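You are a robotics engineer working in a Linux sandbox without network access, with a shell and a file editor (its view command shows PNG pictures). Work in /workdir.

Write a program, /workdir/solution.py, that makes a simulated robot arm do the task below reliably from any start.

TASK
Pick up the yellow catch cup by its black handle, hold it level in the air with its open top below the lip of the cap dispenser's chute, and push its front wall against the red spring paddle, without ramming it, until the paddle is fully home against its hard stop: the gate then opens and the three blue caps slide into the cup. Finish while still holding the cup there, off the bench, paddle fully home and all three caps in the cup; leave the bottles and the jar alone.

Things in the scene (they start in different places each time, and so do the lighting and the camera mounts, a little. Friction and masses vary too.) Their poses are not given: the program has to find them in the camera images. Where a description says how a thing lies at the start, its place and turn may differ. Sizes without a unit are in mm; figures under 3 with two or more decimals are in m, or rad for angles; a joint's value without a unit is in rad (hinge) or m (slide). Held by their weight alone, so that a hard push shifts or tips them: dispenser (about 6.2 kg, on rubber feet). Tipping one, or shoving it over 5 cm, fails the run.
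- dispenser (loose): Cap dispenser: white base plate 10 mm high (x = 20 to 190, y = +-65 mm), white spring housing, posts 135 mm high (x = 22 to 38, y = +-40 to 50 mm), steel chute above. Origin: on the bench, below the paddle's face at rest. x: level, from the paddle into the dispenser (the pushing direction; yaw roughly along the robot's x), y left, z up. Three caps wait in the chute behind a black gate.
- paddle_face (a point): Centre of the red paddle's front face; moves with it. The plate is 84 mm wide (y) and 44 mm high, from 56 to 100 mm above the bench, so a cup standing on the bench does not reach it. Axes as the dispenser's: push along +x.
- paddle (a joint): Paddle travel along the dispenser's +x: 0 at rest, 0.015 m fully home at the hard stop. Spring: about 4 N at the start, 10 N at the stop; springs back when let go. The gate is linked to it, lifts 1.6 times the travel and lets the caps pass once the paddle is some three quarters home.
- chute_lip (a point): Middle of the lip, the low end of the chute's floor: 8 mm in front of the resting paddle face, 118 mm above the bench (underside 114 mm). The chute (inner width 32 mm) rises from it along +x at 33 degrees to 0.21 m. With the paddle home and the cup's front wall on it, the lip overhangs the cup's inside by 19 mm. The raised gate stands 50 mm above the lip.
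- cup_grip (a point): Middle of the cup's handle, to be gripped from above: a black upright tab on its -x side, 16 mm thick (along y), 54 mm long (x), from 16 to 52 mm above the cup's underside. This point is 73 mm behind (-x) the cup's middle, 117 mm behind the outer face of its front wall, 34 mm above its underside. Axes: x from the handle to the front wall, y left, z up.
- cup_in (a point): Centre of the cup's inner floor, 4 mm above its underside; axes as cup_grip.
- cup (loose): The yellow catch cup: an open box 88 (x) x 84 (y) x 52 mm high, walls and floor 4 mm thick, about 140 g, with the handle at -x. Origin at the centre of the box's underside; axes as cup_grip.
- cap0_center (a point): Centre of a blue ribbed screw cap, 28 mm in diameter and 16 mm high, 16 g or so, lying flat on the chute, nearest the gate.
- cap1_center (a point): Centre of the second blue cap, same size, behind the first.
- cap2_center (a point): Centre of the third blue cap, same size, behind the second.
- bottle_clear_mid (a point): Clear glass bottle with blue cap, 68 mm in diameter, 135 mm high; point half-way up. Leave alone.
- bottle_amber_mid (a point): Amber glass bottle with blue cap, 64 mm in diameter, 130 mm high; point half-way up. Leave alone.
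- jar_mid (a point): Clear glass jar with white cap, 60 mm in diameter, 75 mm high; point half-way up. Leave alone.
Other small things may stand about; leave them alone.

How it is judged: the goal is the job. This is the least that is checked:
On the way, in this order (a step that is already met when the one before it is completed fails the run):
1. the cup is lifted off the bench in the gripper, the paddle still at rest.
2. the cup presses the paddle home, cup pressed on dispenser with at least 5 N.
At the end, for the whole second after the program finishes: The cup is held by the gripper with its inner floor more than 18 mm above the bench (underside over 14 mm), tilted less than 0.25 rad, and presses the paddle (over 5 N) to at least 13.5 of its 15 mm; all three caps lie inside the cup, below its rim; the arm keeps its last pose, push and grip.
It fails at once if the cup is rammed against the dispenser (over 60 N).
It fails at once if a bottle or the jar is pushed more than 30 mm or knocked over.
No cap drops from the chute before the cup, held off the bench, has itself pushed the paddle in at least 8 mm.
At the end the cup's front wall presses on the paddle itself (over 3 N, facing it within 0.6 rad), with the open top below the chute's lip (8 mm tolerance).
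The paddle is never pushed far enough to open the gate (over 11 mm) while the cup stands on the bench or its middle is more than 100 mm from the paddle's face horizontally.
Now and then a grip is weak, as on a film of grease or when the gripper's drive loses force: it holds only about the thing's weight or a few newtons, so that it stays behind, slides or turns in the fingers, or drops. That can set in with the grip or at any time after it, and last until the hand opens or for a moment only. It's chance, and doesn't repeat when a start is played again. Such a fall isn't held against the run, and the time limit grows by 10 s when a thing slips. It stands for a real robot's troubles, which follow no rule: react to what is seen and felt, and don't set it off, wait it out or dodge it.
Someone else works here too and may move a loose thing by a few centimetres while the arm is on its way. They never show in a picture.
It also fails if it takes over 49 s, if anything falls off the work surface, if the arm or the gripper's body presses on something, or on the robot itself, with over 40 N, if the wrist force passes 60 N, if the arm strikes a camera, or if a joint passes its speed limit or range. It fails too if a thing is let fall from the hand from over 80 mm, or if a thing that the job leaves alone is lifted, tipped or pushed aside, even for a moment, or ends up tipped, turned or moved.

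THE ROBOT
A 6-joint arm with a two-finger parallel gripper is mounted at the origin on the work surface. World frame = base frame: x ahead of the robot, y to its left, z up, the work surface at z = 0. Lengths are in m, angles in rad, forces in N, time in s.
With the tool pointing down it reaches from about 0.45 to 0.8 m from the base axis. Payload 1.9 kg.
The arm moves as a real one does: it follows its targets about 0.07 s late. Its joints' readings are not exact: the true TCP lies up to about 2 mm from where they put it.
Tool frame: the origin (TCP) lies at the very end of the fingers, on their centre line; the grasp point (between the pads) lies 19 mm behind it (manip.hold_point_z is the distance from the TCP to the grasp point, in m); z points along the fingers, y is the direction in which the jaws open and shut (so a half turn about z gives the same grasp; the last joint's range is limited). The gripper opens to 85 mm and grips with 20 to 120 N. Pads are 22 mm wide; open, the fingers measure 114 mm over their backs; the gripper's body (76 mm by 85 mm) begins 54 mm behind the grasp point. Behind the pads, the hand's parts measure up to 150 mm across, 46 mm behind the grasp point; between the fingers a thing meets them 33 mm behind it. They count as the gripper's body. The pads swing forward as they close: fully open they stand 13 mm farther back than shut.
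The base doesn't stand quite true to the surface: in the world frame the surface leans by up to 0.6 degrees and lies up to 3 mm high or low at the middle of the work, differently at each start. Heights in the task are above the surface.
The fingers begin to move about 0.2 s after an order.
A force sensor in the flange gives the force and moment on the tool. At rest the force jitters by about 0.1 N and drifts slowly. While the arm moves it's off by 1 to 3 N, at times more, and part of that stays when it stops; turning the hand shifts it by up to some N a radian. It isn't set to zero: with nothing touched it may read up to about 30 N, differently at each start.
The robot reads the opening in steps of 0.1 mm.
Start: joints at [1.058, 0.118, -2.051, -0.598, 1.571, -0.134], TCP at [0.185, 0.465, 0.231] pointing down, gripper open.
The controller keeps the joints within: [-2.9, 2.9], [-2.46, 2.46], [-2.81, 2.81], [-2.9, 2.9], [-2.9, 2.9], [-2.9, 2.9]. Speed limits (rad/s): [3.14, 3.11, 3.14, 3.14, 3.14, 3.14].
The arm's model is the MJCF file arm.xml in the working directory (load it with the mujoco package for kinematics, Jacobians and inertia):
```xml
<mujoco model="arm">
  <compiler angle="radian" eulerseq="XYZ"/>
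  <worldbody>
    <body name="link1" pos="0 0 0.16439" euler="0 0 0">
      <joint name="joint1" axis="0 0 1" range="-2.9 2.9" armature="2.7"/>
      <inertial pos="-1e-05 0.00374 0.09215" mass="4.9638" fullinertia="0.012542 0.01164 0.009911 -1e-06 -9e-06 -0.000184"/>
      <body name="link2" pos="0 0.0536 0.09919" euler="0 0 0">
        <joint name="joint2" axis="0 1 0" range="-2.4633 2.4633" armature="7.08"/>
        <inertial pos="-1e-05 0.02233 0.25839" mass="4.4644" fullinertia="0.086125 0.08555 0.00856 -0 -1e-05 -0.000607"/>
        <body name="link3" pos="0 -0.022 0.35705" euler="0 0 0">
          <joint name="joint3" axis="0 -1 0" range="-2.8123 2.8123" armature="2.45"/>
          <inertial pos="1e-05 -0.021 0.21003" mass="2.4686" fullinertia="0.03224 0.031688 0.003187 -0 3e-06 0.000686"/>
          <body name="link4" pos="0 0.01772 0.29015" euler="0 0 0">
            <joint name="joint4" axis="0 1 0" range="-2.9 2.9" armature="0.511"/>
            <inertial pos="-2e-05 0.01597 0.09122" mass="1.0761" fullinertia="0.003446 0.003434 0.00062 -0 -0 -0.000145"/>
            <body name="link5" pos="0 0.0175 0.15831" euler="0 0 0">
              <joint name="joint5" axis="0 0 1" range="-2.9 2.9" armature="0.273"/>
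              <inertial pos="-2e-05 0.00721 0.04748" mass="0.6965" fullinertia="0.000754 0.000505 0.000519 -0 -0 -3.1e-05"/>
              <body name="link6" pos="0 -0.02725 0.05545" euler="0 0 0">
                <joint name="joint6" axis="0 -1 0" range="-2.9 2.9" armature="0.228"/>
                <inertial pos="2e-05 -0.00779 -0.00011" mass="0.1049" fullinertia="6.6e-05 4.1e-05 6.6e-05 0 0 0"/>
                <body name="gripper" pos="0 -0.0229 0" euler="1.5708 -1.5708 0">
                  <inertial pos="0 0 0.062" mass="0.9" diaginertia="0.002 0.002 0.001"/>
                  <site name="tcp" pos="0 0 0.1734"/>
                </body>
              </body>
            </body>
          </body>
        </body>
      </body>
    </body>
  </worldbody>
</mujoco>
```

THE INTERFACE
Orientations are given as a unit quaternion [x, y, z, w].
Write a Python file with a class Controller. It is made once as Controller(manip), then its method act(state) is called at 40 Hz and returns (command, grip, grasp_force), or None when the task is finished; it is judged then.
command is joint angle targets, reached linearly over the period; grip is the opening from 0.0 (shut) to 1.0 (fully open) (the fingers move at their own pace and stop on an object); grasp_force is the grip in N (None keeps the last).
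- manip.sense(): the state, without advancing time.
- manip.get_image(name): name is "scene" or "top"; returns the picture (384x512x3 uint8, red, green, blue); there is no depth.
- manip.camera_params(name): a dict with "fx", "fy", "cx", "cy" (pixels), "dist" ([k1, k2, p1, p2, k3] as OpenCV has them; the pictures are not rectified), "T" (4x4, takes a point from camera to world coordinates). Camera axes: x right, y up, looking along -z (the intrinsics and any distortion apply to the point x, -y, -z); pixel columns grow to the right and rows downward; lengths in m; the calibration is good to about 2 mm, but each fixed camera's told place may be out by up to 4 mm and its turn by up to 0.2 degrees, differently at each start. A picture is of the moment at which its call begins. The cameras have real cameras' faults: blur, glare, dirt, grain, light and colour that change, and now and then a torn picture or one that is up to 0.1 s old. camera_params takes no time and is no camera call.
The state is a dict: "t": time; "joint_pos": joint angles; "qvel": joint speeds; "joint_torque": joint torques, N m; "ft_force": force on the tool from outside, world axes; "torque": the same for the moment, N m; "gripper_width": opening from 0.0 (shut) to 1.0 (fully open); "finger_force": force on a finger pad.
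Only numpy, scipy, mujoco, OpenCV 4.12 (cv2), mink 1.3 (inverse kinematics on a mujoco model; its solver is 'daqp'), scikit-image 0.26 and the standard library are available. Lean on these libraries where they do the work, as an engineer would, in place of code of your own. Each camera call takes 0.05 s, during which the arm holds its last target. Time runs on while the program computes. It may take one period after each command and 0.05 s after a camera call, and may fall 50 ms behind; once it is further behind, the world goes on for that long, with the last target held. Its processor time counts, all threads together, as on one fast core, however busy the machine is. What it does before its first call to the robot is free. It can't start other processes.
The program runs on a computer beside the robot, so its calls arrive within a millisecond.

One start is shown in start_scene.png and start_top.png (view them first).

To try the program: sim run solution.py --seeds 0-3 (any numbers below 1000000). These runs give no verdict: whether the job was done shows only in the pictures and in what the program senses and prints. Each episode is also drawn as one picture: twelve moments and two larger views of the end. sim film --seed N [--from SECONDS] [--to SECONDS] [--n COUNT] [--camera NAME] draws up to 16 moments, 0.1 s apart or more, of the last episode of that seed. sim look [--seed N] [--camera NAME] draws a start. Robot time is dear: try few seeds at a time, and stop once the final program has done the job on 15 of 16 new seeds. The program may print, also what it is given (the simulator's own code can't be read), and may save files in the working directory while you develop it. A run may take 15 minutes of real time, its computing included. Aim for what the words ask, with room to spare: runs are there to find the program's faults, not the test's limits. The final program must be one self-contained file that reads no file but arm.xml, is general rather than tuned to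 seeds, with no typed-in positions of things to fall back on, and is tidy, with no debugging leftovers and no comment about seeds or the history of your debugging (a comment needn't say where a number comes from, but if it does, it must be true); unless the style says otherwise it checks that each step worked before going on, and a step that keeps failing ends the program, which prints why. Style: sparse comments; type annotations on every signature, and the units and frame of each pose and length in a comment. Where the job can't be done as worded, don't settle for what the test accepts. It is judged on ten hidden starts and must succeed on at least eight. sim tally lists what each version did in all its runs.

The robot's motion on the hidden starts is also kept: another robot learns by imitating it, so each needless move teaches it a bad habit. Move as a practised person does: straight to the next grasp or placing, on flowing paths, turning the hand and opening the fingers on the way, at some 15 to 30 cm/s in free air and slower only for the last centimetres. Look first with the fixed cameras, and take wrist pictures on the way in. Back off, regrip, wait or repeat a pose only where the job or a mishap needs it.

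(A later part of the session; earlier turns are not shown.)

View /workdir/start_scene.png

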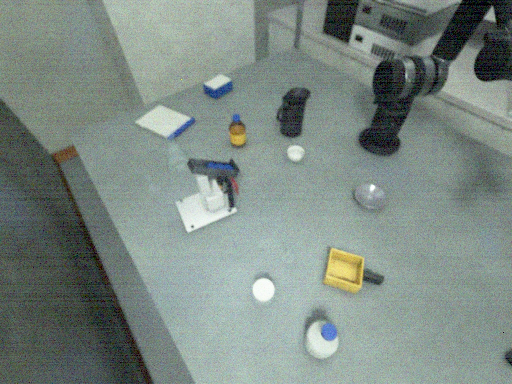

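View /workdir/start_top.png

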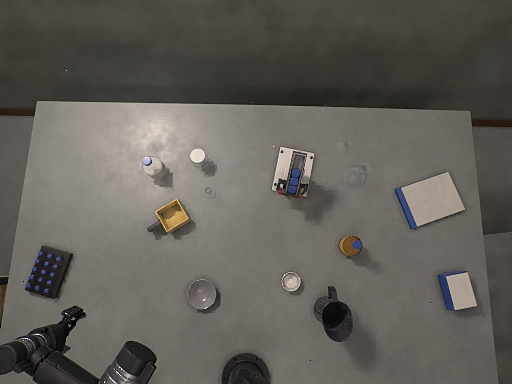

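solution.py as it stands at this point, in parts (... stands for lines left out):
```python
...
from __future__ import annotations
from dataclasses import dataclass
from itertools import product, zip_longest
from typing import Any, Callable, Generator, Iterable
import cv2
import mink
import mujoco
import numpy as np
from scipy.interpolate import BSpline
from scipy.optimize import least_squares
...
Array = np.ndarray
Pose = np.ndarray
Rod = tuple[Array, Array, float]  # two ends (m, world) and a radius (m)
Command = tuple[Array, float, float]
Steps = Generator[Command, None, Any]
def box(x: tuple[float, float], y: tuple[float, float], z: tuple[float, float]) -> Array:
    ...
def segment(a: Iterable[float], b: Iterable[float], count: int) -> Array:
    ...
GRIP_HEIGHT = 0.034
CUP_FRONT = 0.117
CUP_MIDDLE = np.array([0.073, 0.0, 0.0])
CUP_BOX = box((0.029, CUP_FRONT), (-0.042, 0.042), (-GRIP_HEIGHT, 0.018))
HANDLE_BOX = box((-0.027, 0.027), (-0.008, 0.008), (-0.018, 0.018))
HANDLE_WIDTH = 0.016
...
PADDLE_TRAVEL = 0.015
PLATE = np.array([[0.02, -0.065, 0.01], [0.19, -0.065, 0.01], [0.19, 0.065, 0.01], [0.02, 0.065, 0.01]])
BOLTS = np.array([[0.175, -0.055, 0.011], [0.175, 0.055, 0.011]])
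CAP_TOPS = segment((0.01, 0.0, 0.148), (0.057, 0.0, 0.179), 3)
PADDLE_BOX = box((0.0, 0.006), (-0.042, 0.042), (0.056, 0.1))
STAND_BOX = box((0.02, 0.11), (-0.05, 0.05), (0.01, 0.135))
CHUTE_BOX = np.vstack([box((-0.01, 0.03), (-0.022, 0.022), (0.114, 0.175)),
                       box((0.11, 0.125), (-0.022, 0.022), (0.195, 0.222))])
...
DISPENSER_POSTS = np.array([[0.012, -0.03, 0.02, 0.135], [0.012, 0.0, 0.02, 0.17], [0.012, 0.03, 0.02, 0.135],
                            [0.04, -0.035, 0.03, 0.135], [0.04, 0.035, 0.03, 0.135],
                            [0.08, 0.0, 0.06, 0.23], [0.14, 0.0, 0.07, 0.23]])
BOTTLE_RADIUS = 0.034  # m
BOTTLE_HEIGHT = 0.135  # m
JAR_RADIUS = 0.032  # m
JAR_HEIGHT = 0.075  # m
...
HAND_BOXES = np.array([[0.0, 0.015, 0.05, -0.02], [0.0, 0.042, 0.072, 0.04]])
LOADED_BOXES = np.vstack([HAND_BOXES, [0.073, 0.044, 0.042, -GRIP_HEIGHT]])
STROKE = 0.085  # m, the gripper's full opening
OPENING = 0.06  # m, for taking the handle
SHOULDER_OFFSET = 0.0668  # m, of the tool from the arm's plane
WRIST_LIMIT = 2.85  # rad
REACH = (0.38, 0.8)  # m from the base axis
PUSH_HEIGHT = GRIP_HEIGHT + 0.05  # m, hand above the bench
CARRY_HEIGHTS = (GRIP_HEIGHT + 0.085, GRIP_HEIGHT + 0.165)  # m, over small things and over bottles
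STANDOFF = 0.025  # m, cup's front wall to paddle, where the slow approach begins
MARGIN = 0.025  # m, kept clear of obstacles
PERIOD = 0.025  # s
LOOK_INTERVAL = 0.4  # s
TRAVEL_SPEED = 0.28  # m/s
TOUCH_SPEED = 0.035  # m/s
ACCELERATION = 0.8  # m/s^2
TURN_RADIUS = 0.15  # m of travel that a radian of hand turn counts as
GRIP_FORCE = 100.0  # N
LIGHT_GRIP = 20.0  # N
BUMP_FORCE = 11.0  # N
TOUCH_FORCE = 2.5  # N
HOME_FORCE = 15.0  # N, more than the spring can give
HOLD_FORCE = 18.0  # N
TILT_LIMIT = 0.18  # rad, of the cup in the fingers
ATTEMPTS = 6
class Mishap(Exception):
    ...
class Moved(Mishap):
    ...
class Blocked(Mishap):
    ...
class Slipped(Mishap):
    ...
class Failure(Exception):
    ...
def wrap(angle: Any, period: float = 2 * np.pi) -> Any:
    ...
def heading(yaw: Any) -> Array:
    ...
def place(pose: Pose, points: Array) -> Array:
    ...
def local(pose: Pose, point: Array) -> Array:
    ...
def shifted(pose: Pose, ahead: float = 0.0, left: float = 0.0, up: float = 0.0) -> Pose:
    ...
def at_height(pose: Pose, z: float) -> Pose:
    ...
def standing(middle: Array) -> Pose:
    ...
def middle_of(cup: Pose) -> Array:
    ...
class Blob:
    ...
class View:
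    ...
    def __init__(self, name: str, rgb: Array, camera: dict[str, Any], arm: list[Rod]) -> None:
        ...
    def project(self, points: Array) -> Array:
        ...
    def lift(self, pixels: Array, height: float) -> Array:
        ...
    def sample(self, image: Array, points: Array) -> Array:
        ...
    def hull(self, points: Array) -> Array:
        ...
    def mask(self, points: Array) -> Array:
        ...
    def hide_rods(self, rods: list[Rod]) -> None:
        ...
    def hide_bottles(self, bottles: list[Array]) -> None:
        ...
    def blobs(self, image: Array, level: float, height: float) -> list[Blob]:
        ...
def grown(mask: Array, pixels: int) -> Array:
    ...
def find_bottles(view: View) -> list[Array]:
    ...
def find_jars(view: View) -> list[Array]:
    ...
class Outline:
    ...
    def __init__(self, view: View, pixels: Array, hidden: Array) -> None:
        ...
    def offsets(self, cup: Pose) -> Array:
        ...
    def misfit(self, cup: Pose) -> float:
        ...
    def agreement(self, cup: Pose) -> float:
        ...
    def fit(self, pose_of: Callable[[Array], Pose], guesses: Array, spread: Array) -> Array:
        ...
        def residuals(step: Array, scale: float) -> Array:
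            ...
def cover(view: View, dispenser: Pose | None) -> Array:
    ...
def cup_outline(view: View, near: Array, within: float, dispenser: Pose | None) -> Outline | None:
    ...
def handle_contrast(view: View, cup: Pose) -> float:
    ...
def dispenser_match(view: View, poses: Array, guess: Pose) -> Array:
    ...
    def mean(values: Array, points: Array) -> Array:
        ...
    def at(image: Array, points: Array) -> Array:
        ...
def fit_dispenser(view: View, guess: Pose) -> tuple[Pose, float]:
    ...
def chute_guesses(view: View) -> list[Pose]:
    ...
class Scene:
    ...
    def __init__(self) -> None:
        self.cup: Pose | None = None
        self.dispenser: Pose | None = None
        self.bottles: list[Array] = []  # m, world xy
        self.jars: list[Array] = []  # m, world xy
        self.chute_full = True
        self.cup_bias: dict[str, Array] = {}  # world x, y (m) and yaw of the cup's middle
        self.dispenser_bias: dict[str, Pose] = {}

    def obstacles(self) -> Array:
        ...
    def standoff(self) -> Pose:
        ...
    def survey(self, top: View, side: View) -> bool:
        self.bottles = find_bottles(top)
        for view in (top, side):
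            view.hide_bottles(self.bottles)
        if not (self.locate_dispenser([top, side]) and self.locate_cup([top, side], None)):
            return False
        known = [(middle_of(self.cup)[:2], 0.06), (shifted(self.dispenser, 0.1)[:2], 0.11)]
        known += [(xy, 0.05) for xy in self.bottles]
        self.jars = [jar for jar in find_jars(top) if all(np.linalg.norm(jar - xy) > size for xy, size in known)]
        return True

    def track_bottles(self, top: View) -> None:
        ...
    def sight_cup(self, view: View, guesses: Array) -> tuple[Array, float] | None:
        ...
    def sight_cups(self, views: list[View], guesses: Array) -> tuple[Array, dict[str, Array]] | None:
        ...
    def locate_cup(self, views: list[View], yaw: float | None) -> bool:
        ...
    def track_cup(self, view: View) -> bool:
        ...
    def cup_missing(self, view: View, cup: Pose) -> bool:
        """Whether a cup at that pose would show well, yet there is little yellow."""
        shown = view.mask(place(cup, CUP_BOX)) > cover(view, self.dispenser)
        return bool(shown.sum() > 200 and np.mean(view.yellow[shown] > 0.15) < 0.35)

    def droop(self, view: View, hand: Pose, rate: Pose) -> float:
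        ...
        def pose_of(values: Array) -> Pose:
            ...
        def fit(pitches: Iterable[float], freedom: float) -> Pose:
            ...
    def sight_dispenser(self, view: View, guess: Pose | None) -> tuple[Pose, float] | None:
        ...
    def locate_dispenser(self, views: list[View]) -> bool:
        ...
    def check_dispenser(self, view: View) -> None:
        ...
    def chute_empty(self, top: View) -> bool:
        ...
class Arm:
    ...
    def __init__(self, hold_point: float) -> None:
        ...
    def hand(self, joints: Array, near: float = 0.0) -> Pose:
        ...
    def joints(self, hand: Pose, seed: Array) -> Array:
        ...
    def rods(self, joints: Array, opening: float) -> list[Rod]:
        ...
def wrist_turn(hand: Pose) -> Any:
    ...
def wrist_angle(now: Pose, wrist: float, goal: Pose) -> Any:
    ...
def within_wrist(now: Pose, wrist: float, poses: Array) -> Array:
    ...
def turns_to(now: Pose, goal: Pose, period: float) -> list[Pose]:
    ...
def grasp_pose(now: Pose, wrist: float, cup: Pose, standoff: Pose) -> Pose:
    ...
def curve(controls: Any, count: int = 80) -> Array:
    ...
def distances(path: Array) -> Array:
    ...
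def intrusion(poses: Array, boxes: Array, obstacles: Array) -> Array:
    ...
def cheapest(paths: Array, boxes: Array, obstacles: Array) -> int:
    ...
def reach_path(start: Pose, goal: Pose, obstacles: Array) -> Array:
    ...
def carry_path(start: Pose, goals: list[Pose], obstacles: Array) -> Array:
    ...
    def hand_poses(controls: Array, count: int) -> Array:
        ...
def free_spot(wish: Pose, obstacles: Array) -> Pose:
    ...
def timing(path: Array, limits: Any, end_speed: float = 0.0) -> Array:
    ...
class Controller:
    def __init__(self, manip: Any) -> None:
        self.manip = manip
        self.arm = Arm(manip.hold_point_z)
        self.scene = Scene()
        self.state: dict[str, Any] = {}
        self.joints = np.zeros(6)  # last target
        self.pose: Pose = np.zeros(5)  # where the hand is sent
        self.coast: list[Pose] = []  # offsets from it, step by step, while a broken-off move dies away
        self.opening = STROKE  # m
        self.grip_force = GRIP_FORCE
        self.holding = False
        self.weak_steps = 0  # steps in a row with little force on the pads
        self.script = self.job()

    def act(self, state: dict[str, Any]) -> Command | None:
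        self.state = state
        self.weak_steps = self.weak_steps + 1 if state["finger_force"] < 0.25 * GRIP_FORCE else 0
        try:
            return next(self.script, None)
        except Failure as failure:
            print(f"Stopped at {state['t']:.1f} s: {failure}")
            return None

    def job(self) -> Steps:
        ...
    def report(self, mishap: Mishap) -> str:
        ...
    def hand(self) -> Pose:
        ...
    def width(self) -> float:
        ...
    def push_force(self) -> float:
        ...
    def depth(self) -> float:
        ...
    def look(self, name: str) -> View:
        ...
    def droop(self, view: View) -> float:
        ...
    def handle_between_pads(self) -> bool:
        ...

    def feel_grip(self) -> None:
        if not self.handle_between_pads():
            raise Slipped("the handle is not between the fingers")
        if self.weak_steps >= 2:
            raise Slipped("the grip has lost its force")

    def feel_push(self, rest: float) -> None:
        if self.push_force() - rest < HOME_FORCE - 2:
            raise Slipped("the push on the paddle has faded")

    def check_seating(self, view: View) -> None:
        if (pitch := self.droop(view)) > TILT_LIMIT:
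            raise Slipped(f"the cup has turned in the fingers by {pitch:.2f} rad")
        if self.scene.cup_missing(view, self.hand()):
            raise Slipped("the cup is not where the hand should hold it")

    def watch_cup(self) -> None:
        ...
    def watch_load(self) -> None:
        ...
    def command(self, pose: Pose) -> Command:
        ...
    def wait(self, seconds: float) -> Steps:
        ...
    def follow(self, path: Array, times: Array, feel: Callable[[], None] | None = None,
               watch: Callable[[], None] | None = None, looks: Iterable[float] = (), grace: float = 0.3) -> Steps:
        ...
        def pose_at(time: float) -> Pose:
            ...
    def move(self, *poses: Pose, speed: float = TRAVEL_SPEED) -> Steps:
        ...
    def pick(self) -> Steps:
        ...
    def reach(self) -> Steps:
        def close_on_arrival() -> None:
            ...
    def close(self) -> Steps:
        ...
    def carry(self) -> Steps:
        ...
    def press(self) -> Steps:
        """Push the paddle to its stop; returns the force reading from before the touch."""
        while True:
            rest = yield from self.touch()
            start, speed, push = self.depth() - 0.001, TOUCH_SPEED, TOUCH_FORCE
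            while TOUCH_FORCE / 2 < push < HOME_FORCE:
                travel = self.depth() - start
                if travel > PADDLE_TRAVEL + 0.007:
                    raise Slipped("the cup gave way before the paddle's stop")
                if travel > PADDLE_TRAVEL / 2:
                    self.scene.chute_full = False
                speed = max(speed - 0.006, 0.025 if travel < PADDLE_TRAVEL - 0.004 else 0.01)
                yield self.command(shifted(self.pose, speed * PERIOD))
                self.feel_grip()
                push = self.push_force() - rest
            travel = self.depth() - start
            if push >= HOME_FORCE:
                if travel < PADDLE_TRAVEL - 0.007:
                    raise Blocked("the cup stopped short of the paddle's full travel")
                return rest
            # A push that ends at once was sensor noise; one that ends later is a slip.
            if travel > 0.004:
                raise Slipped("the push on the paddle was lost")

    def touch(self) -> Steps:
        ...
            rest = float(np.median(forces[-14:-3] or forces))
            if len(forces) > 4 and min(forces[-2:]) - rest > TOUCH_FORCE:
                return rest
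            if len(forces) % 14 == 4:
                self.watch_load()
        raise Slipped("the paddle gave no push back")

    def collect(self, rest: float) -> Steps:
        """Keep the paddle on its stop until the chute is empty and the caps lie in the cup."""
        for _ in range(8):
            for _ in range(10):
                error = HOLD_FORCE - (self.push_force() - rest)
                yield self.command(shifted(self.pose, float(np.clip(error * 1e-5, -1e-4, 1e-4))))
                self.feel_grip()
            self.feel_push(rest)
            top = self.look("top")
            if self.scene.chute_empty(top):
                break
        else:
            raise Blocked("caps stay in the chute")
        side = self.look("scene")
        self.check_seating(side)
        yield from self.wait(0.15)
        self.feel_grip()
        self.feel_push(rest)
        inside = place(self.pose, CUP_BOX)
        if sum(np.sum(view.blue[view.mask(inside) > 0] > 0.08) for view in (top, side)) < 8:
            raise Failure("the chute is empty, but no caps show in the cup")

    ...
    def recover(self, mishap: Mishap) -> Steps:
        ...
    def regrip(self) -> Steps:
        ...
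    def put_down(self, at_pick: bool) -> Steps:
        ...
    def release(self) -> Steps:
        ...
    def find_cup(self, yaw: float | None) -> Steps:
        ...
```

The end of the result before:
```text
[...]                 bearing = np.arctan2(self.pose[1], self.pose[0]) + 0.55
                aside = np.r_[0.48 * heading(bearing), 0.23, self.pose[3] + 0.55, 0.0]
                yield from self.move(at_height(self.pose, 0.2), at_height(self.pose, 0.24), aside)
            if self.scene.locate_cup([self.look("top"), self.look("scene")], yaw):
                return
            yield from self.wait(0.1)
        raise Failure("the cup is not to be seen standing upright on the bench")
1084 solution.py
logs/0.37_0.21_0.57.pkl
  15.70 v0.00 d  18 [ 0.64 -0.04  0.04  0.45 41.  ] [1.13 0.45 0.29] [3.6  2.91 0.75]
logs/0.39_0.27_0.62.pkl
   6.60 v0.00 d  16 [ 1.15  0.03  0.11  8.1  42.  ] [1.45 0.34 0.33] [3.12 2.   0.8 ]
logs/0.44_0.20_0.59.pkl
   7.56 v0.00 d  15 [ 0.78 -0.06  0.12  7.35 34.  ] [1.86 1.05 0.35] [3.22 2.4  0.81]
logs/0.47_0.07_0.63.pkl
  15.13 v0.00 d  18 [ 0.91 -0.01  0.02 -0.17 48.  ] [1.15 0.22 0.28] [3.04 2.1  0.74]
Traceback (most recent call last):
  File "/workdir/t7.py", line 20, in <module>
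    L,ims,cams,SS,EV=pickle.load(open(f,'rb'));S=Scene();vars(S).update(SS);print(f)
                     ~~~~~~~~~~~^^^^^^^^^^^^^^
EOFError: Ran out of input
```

```bash
cd /workdir; cat > e4.py <<'E'
exec(open('ed.py').read())
rep("        except Failure as failure:","        except (Failure, Mishap) as failure:")
rep("self.joints = np.zeros(6)  # last target","self.joints = np.zeros(6)  # rad, last target")
between("    def feel_push(","    def check_seating(","")
rep("start, speed, push = self.depth() - 0.001, TOUCH_SPEED, TOUCH_FORCE\n            while TOUCH_FORCE / 2 < push < HOME_FORCE:",
    "start, speed, pushes = self.depth() - 0.001, TOUCH_SPEED, [TOUCH_FORCE]\n            while TOUCH_FORCE / 2 < max(pushes[-2:]) and min(pushes[-2:]) < HOME_FORCE:")
rep("                push = self.push_force() - rest\n","                pushes.append(self.push_force() - rest)\n")
rep("            if push >= HOME_FORCE:","            if pushes[-1] >= HOME_FORCE:")
between("    def collect(","        inside = place(",'''    def hold(self, rest: float, seconds: float) -> Steps:
        """Keep a steady push on the paddle."""
        pushes = []
        for _ in range(round(seconds / PERIOD)):
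            pushes.append(self.push_force() - rest)
            yield self.command(shifted(self.pose, float(np.clip((HOLD_FORCE - pushes[-1]) * 1e-5, -1e-4, 1e-4))))
            self.feel_grip()
        if max(pushes[-3:]) < HOME_FORCE - 1:
            raise Slipped("the push on the paddle has faded")

    def collect(self, rest: float) -> Steps:
        """Keep the paddle on its stop until the chute is empty and the caps lie in the cup."""
        for _ in range(8):
            yield from self.hold(rest, 0.25)
            top = self.look("top")
            if self.scene.chute_empty(top):
                break
        else:
            raise Blocked("caps stay in the chute")
        side = self.look("scene")
        self.check_seating(side)
        yield from self.hold(rest, 0.15)
''')
rep('''        self.bottles = find_bottles(top)
''','''        self.bottles = find_bottles(top)
        if len(self.bottles) < 2:
            self.bottles += [xy for xy in find_bottles(side)
                             if all(np.linalg.norm(xy - known) > 0.05 for known in self.bottles)]
''')
rep("return bool(shown.sum() > 200 and","return bool(view.name in self.cup_bias and shown.sum() > 200 and")
rep("self.dispenser_bias: dict[str, Pose] = {}","self.dispenser_bias: dict[str, Pose] = {}  # world")
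open('solution.py','w').write(s)
E
python e4.py; awk 'length>120' solution.py; sim run solution.py --seeds 100-107 2>&1 | cut -c1-200
```

```text
seed 100: ran (8.96 s, 0.08 s of it while the program computed)
  peaks (forces smoothed over 0.04 s; joint_speed as a share of its limit): {'wrist_N': 18.16, 'joint_speed': 0.55}
  printed:
    Done at 7.7 s: paddle home, chute empty, caps in the cup
seed 101: ran (9.01 s, 0.08 s of it while the program computed)
  peaks (forces smoothed over 0.04 s; joint_speed as a share of its limit): {'wrist_N': 17.7, 'joint_speed': 0.27}
  printed:
    Done at 7.7 s: paddle home, chute empty, caps in the cup
seed 102: ran (9.16 s, 0.08 s of it while the program computed)
  peaks (forces smoothed over 0.04 s; joint_speed as a share of its limit): {'wrist_N': 19.02, 'joint_speed': 0.48}; upsets: ['cup was moved 26 mm at 1.1 s']
  printed:
    At 1.1 s: the cup has moved
    Done at 7.9 s: paddle home, chute empty, caps in the cup
seed 103: ran (9.74 s, 0.09 s of it while the program computed)
  peaks (forces smoothed over 0.04 s; joint_speed as a share of its limit): {'wrist_N': 22.61, 'joint_speed': 0.52}; upsets: ['cup was moved 18 mm at 1.7 s']
  printed:
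    At 1.7 s: the cup has moved
    Done at 8.4 s: paddle home, chute empty, caps in the cup
seed 104: ran (9.41 s, 0.08 s of it while the program computed)
  peaks (forces smoothed over 0.04 s; joint_speed as a share of its limit): {'wrist_N': 18.12, 'joint_speed': 0.71}
  printed:
    Done at 8.1 s: paddle home, chute empty, caps in the cup
seed 105: ran (9.14 s, 0.09 s of it while the program computed)
  peaks (forces smoothed over 0.04 s; joint_speed as a share of its limit): {'wrist_N': 19.96, 'joint_speed': 0.6}; upsets: ['cup was moved 29 mm at 1.3 s']
  printed:
    At 1.7 s: the cup has moved
    Done at 7.8 s: paddle home, chute empty, caps in the cup
seed 106: ran (8.5 s, 0.07 s of it while the program computed)
  peaks (forces smoothed over 0.04 s; joint_speed as a share of its limit): {'wrist_N': 19.27, 'joint_speed': 0.44}
  printed:
    Done at 7.2 s: paddle home, chute empty, caps in the cup
seed 107: ran (13.04 s, 0.09 s of it while the program computed)
  peaks (forces smoothed over 0.04 s; joint_speed as a share of its limit): {'wrist_N': 17.46, 'joint_speed': 0.76}
  printed:
    At 5.3 s: the cup has turned in the fingers by 0.38 rad
    Done at 11.7 s: paddle home, chute empty, caps in the cup
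seed 100 drawn, picture: /workdir/pics/film_50_100.png
seed 101 drawn, picture: /workdir/pics/film_50_101.png
seed 102 drawn, picture: /workdir/pics/film_50_102.png
seed 103 drawn, picture: /workdir/pics/film_50_103.png
seed 104 drawn, picture: /workdir/pics/film_50_104.png
seed 105 drawn, picture: /workdir/pics/film_50_105.png
seed 106 drawn, picture: /workdir/pics/film_50_106.png
seed 107 drawn, picture: /workdir/pics/film_50_107.png
8 run
```

```bash
cd /workdir; cat > ends.py <<'E'
import cv2,numpy as np,sys,glob
T=[cv2.imread(f)[675:1125] for f in sys.argv[1:]]
T=[cv2.resize(np.hstack([t[110:330,230:450],t[110:330,760:980]]),None,fx=2,fy=2,interpolation=cv2.INTER_CUBIC) for t in T]
cv2.imwrite('/workdir/pics/z.png',np.vstack([np.hstack(T[i:i+2]) for i in range(0,len(T),2)]))
E
python ends.py pics/film_50_10?.png; sim film --seed 107 --from 4.4 --to 7.4 --n 16
```

View /workdir/pics/z.png

View /workdir/pics/part_7_107.png

```text
picture: /workdir/pics/part_7_107.png
```

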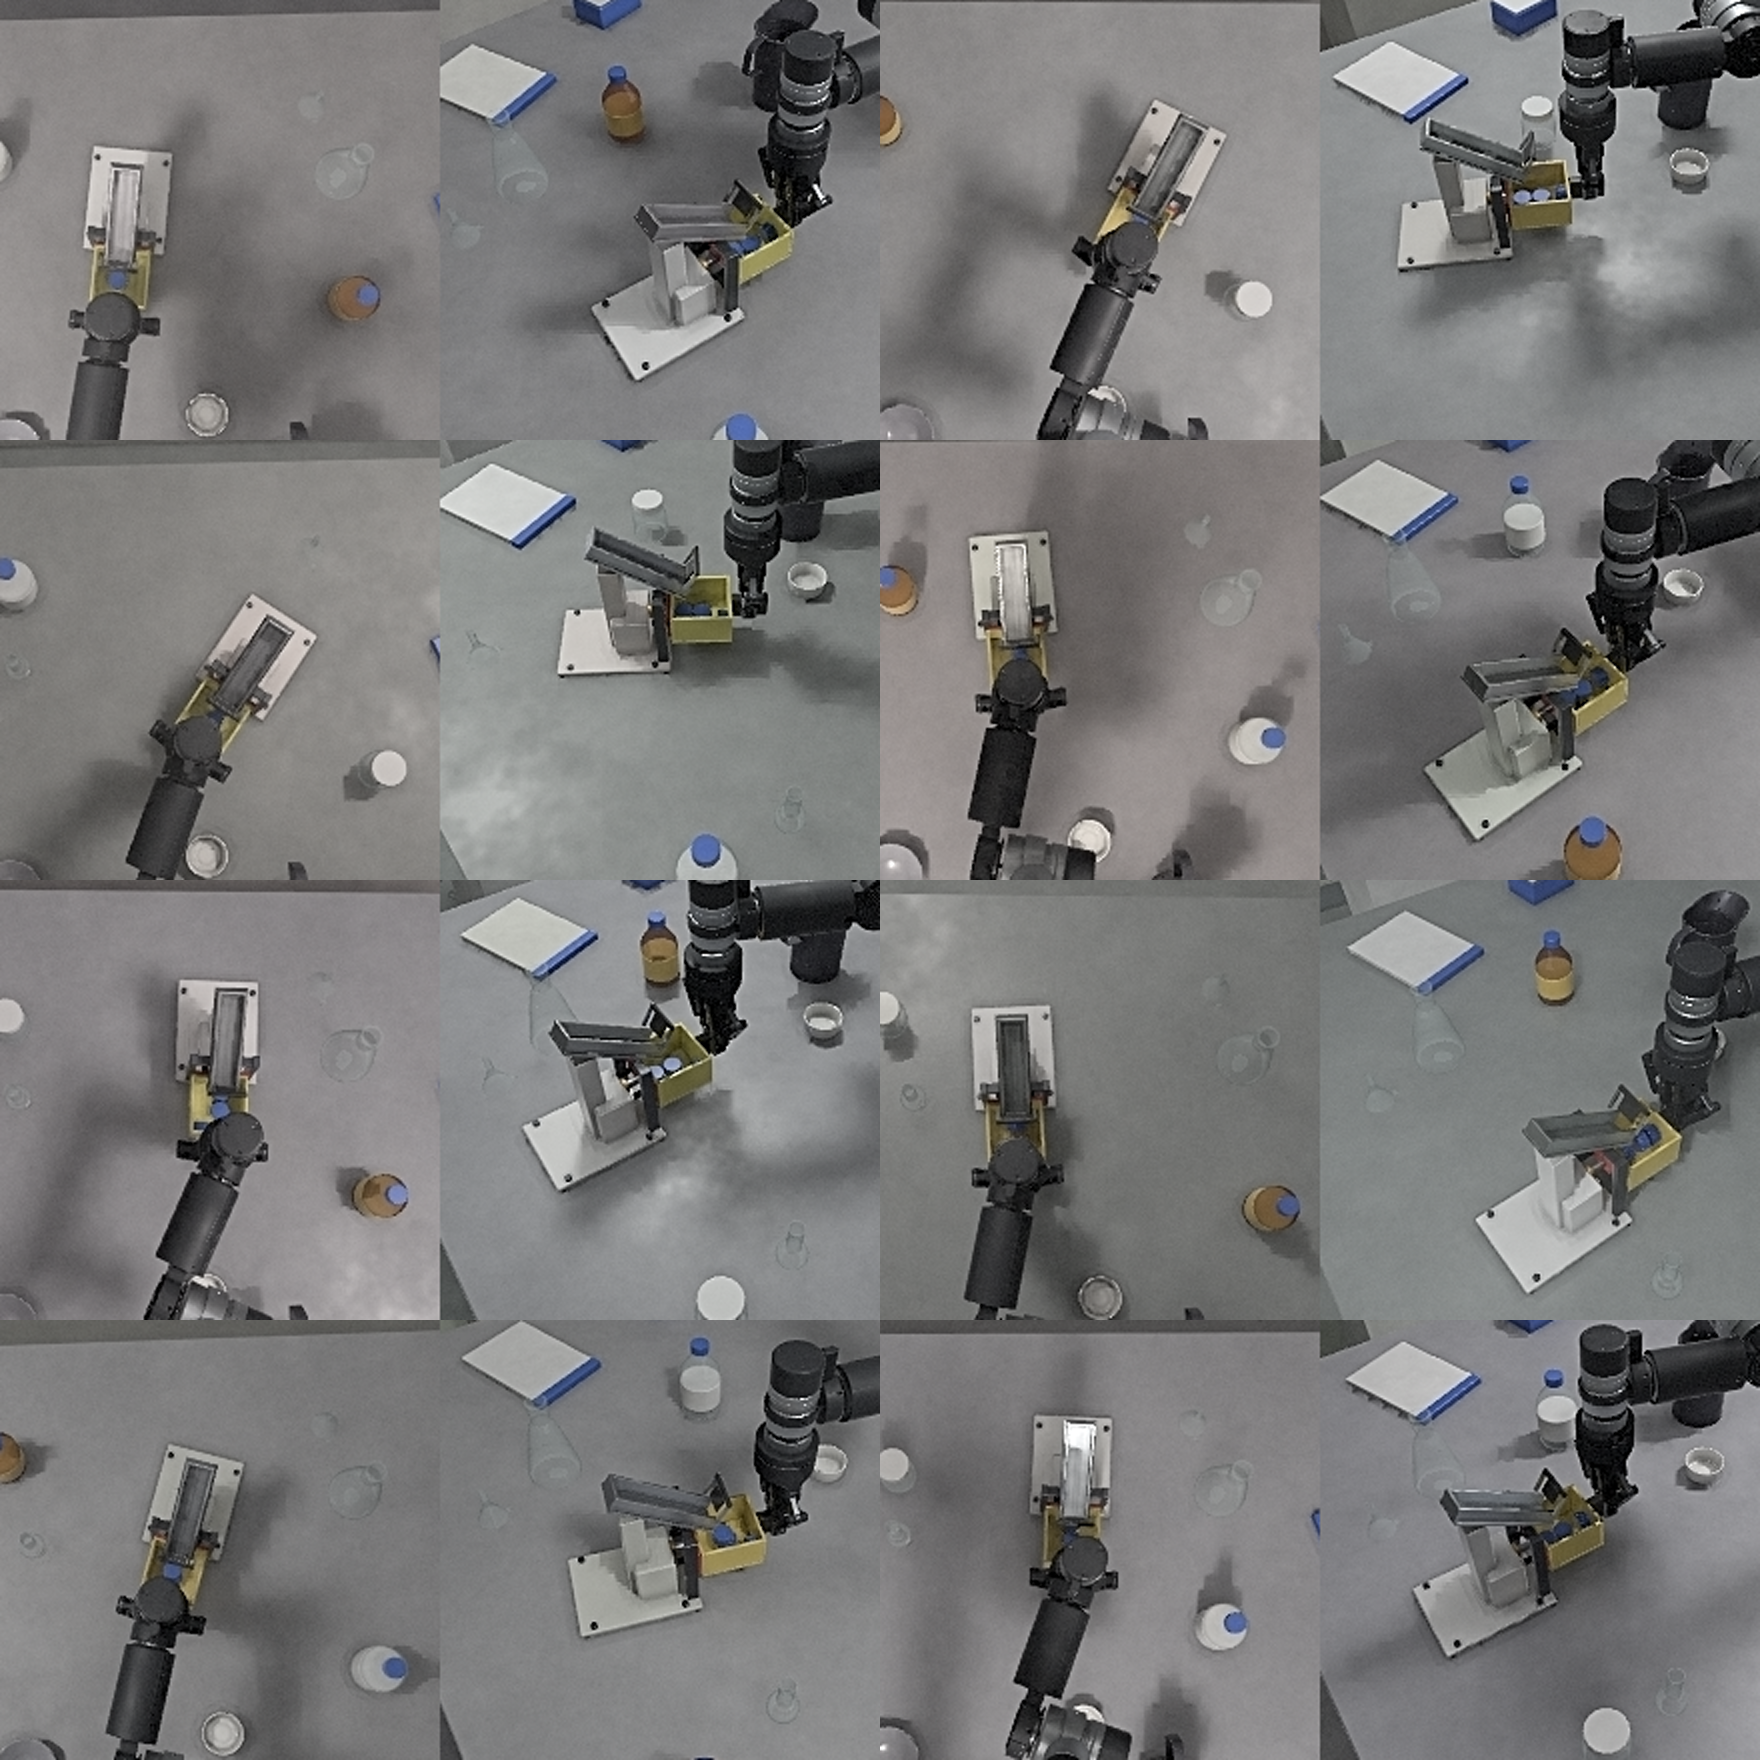

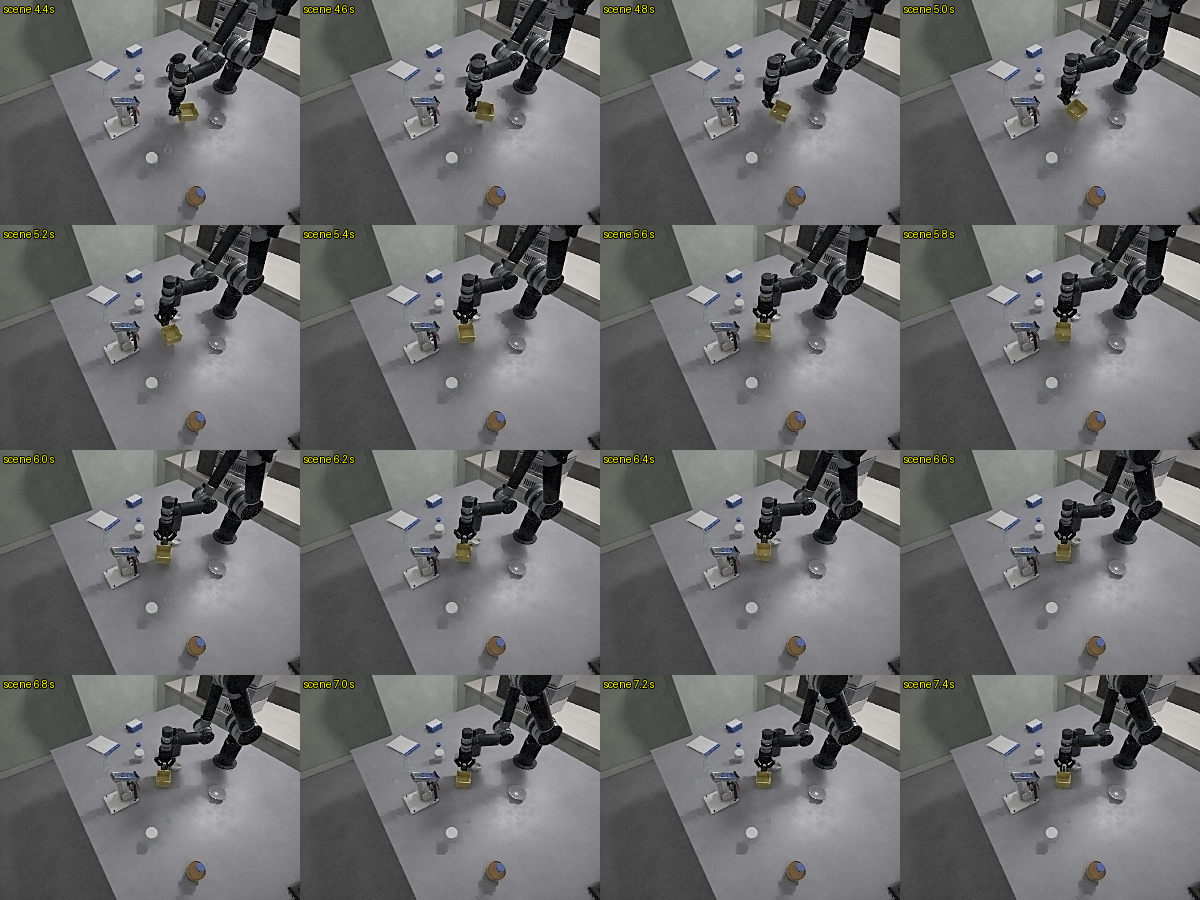

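```bash
cd /workdir; python - <<'E'
import cv2,numpy as np
I=cv2.imread('pics/part_7_107.png')
T=[cv2.resize(I[r*225+70:r*225+140,c*300+135:c*300+205],None,fx=6,fy=6,interpolation=cv2.INTER_CUBIC) for r in range(3) for c in range(4)]
cv2.imwrite('pics/c.png',np.vstack([np.hstack(T[i:i+4]) for i in (0,4,8)]))
E
```

View /workdir/pics/c.png

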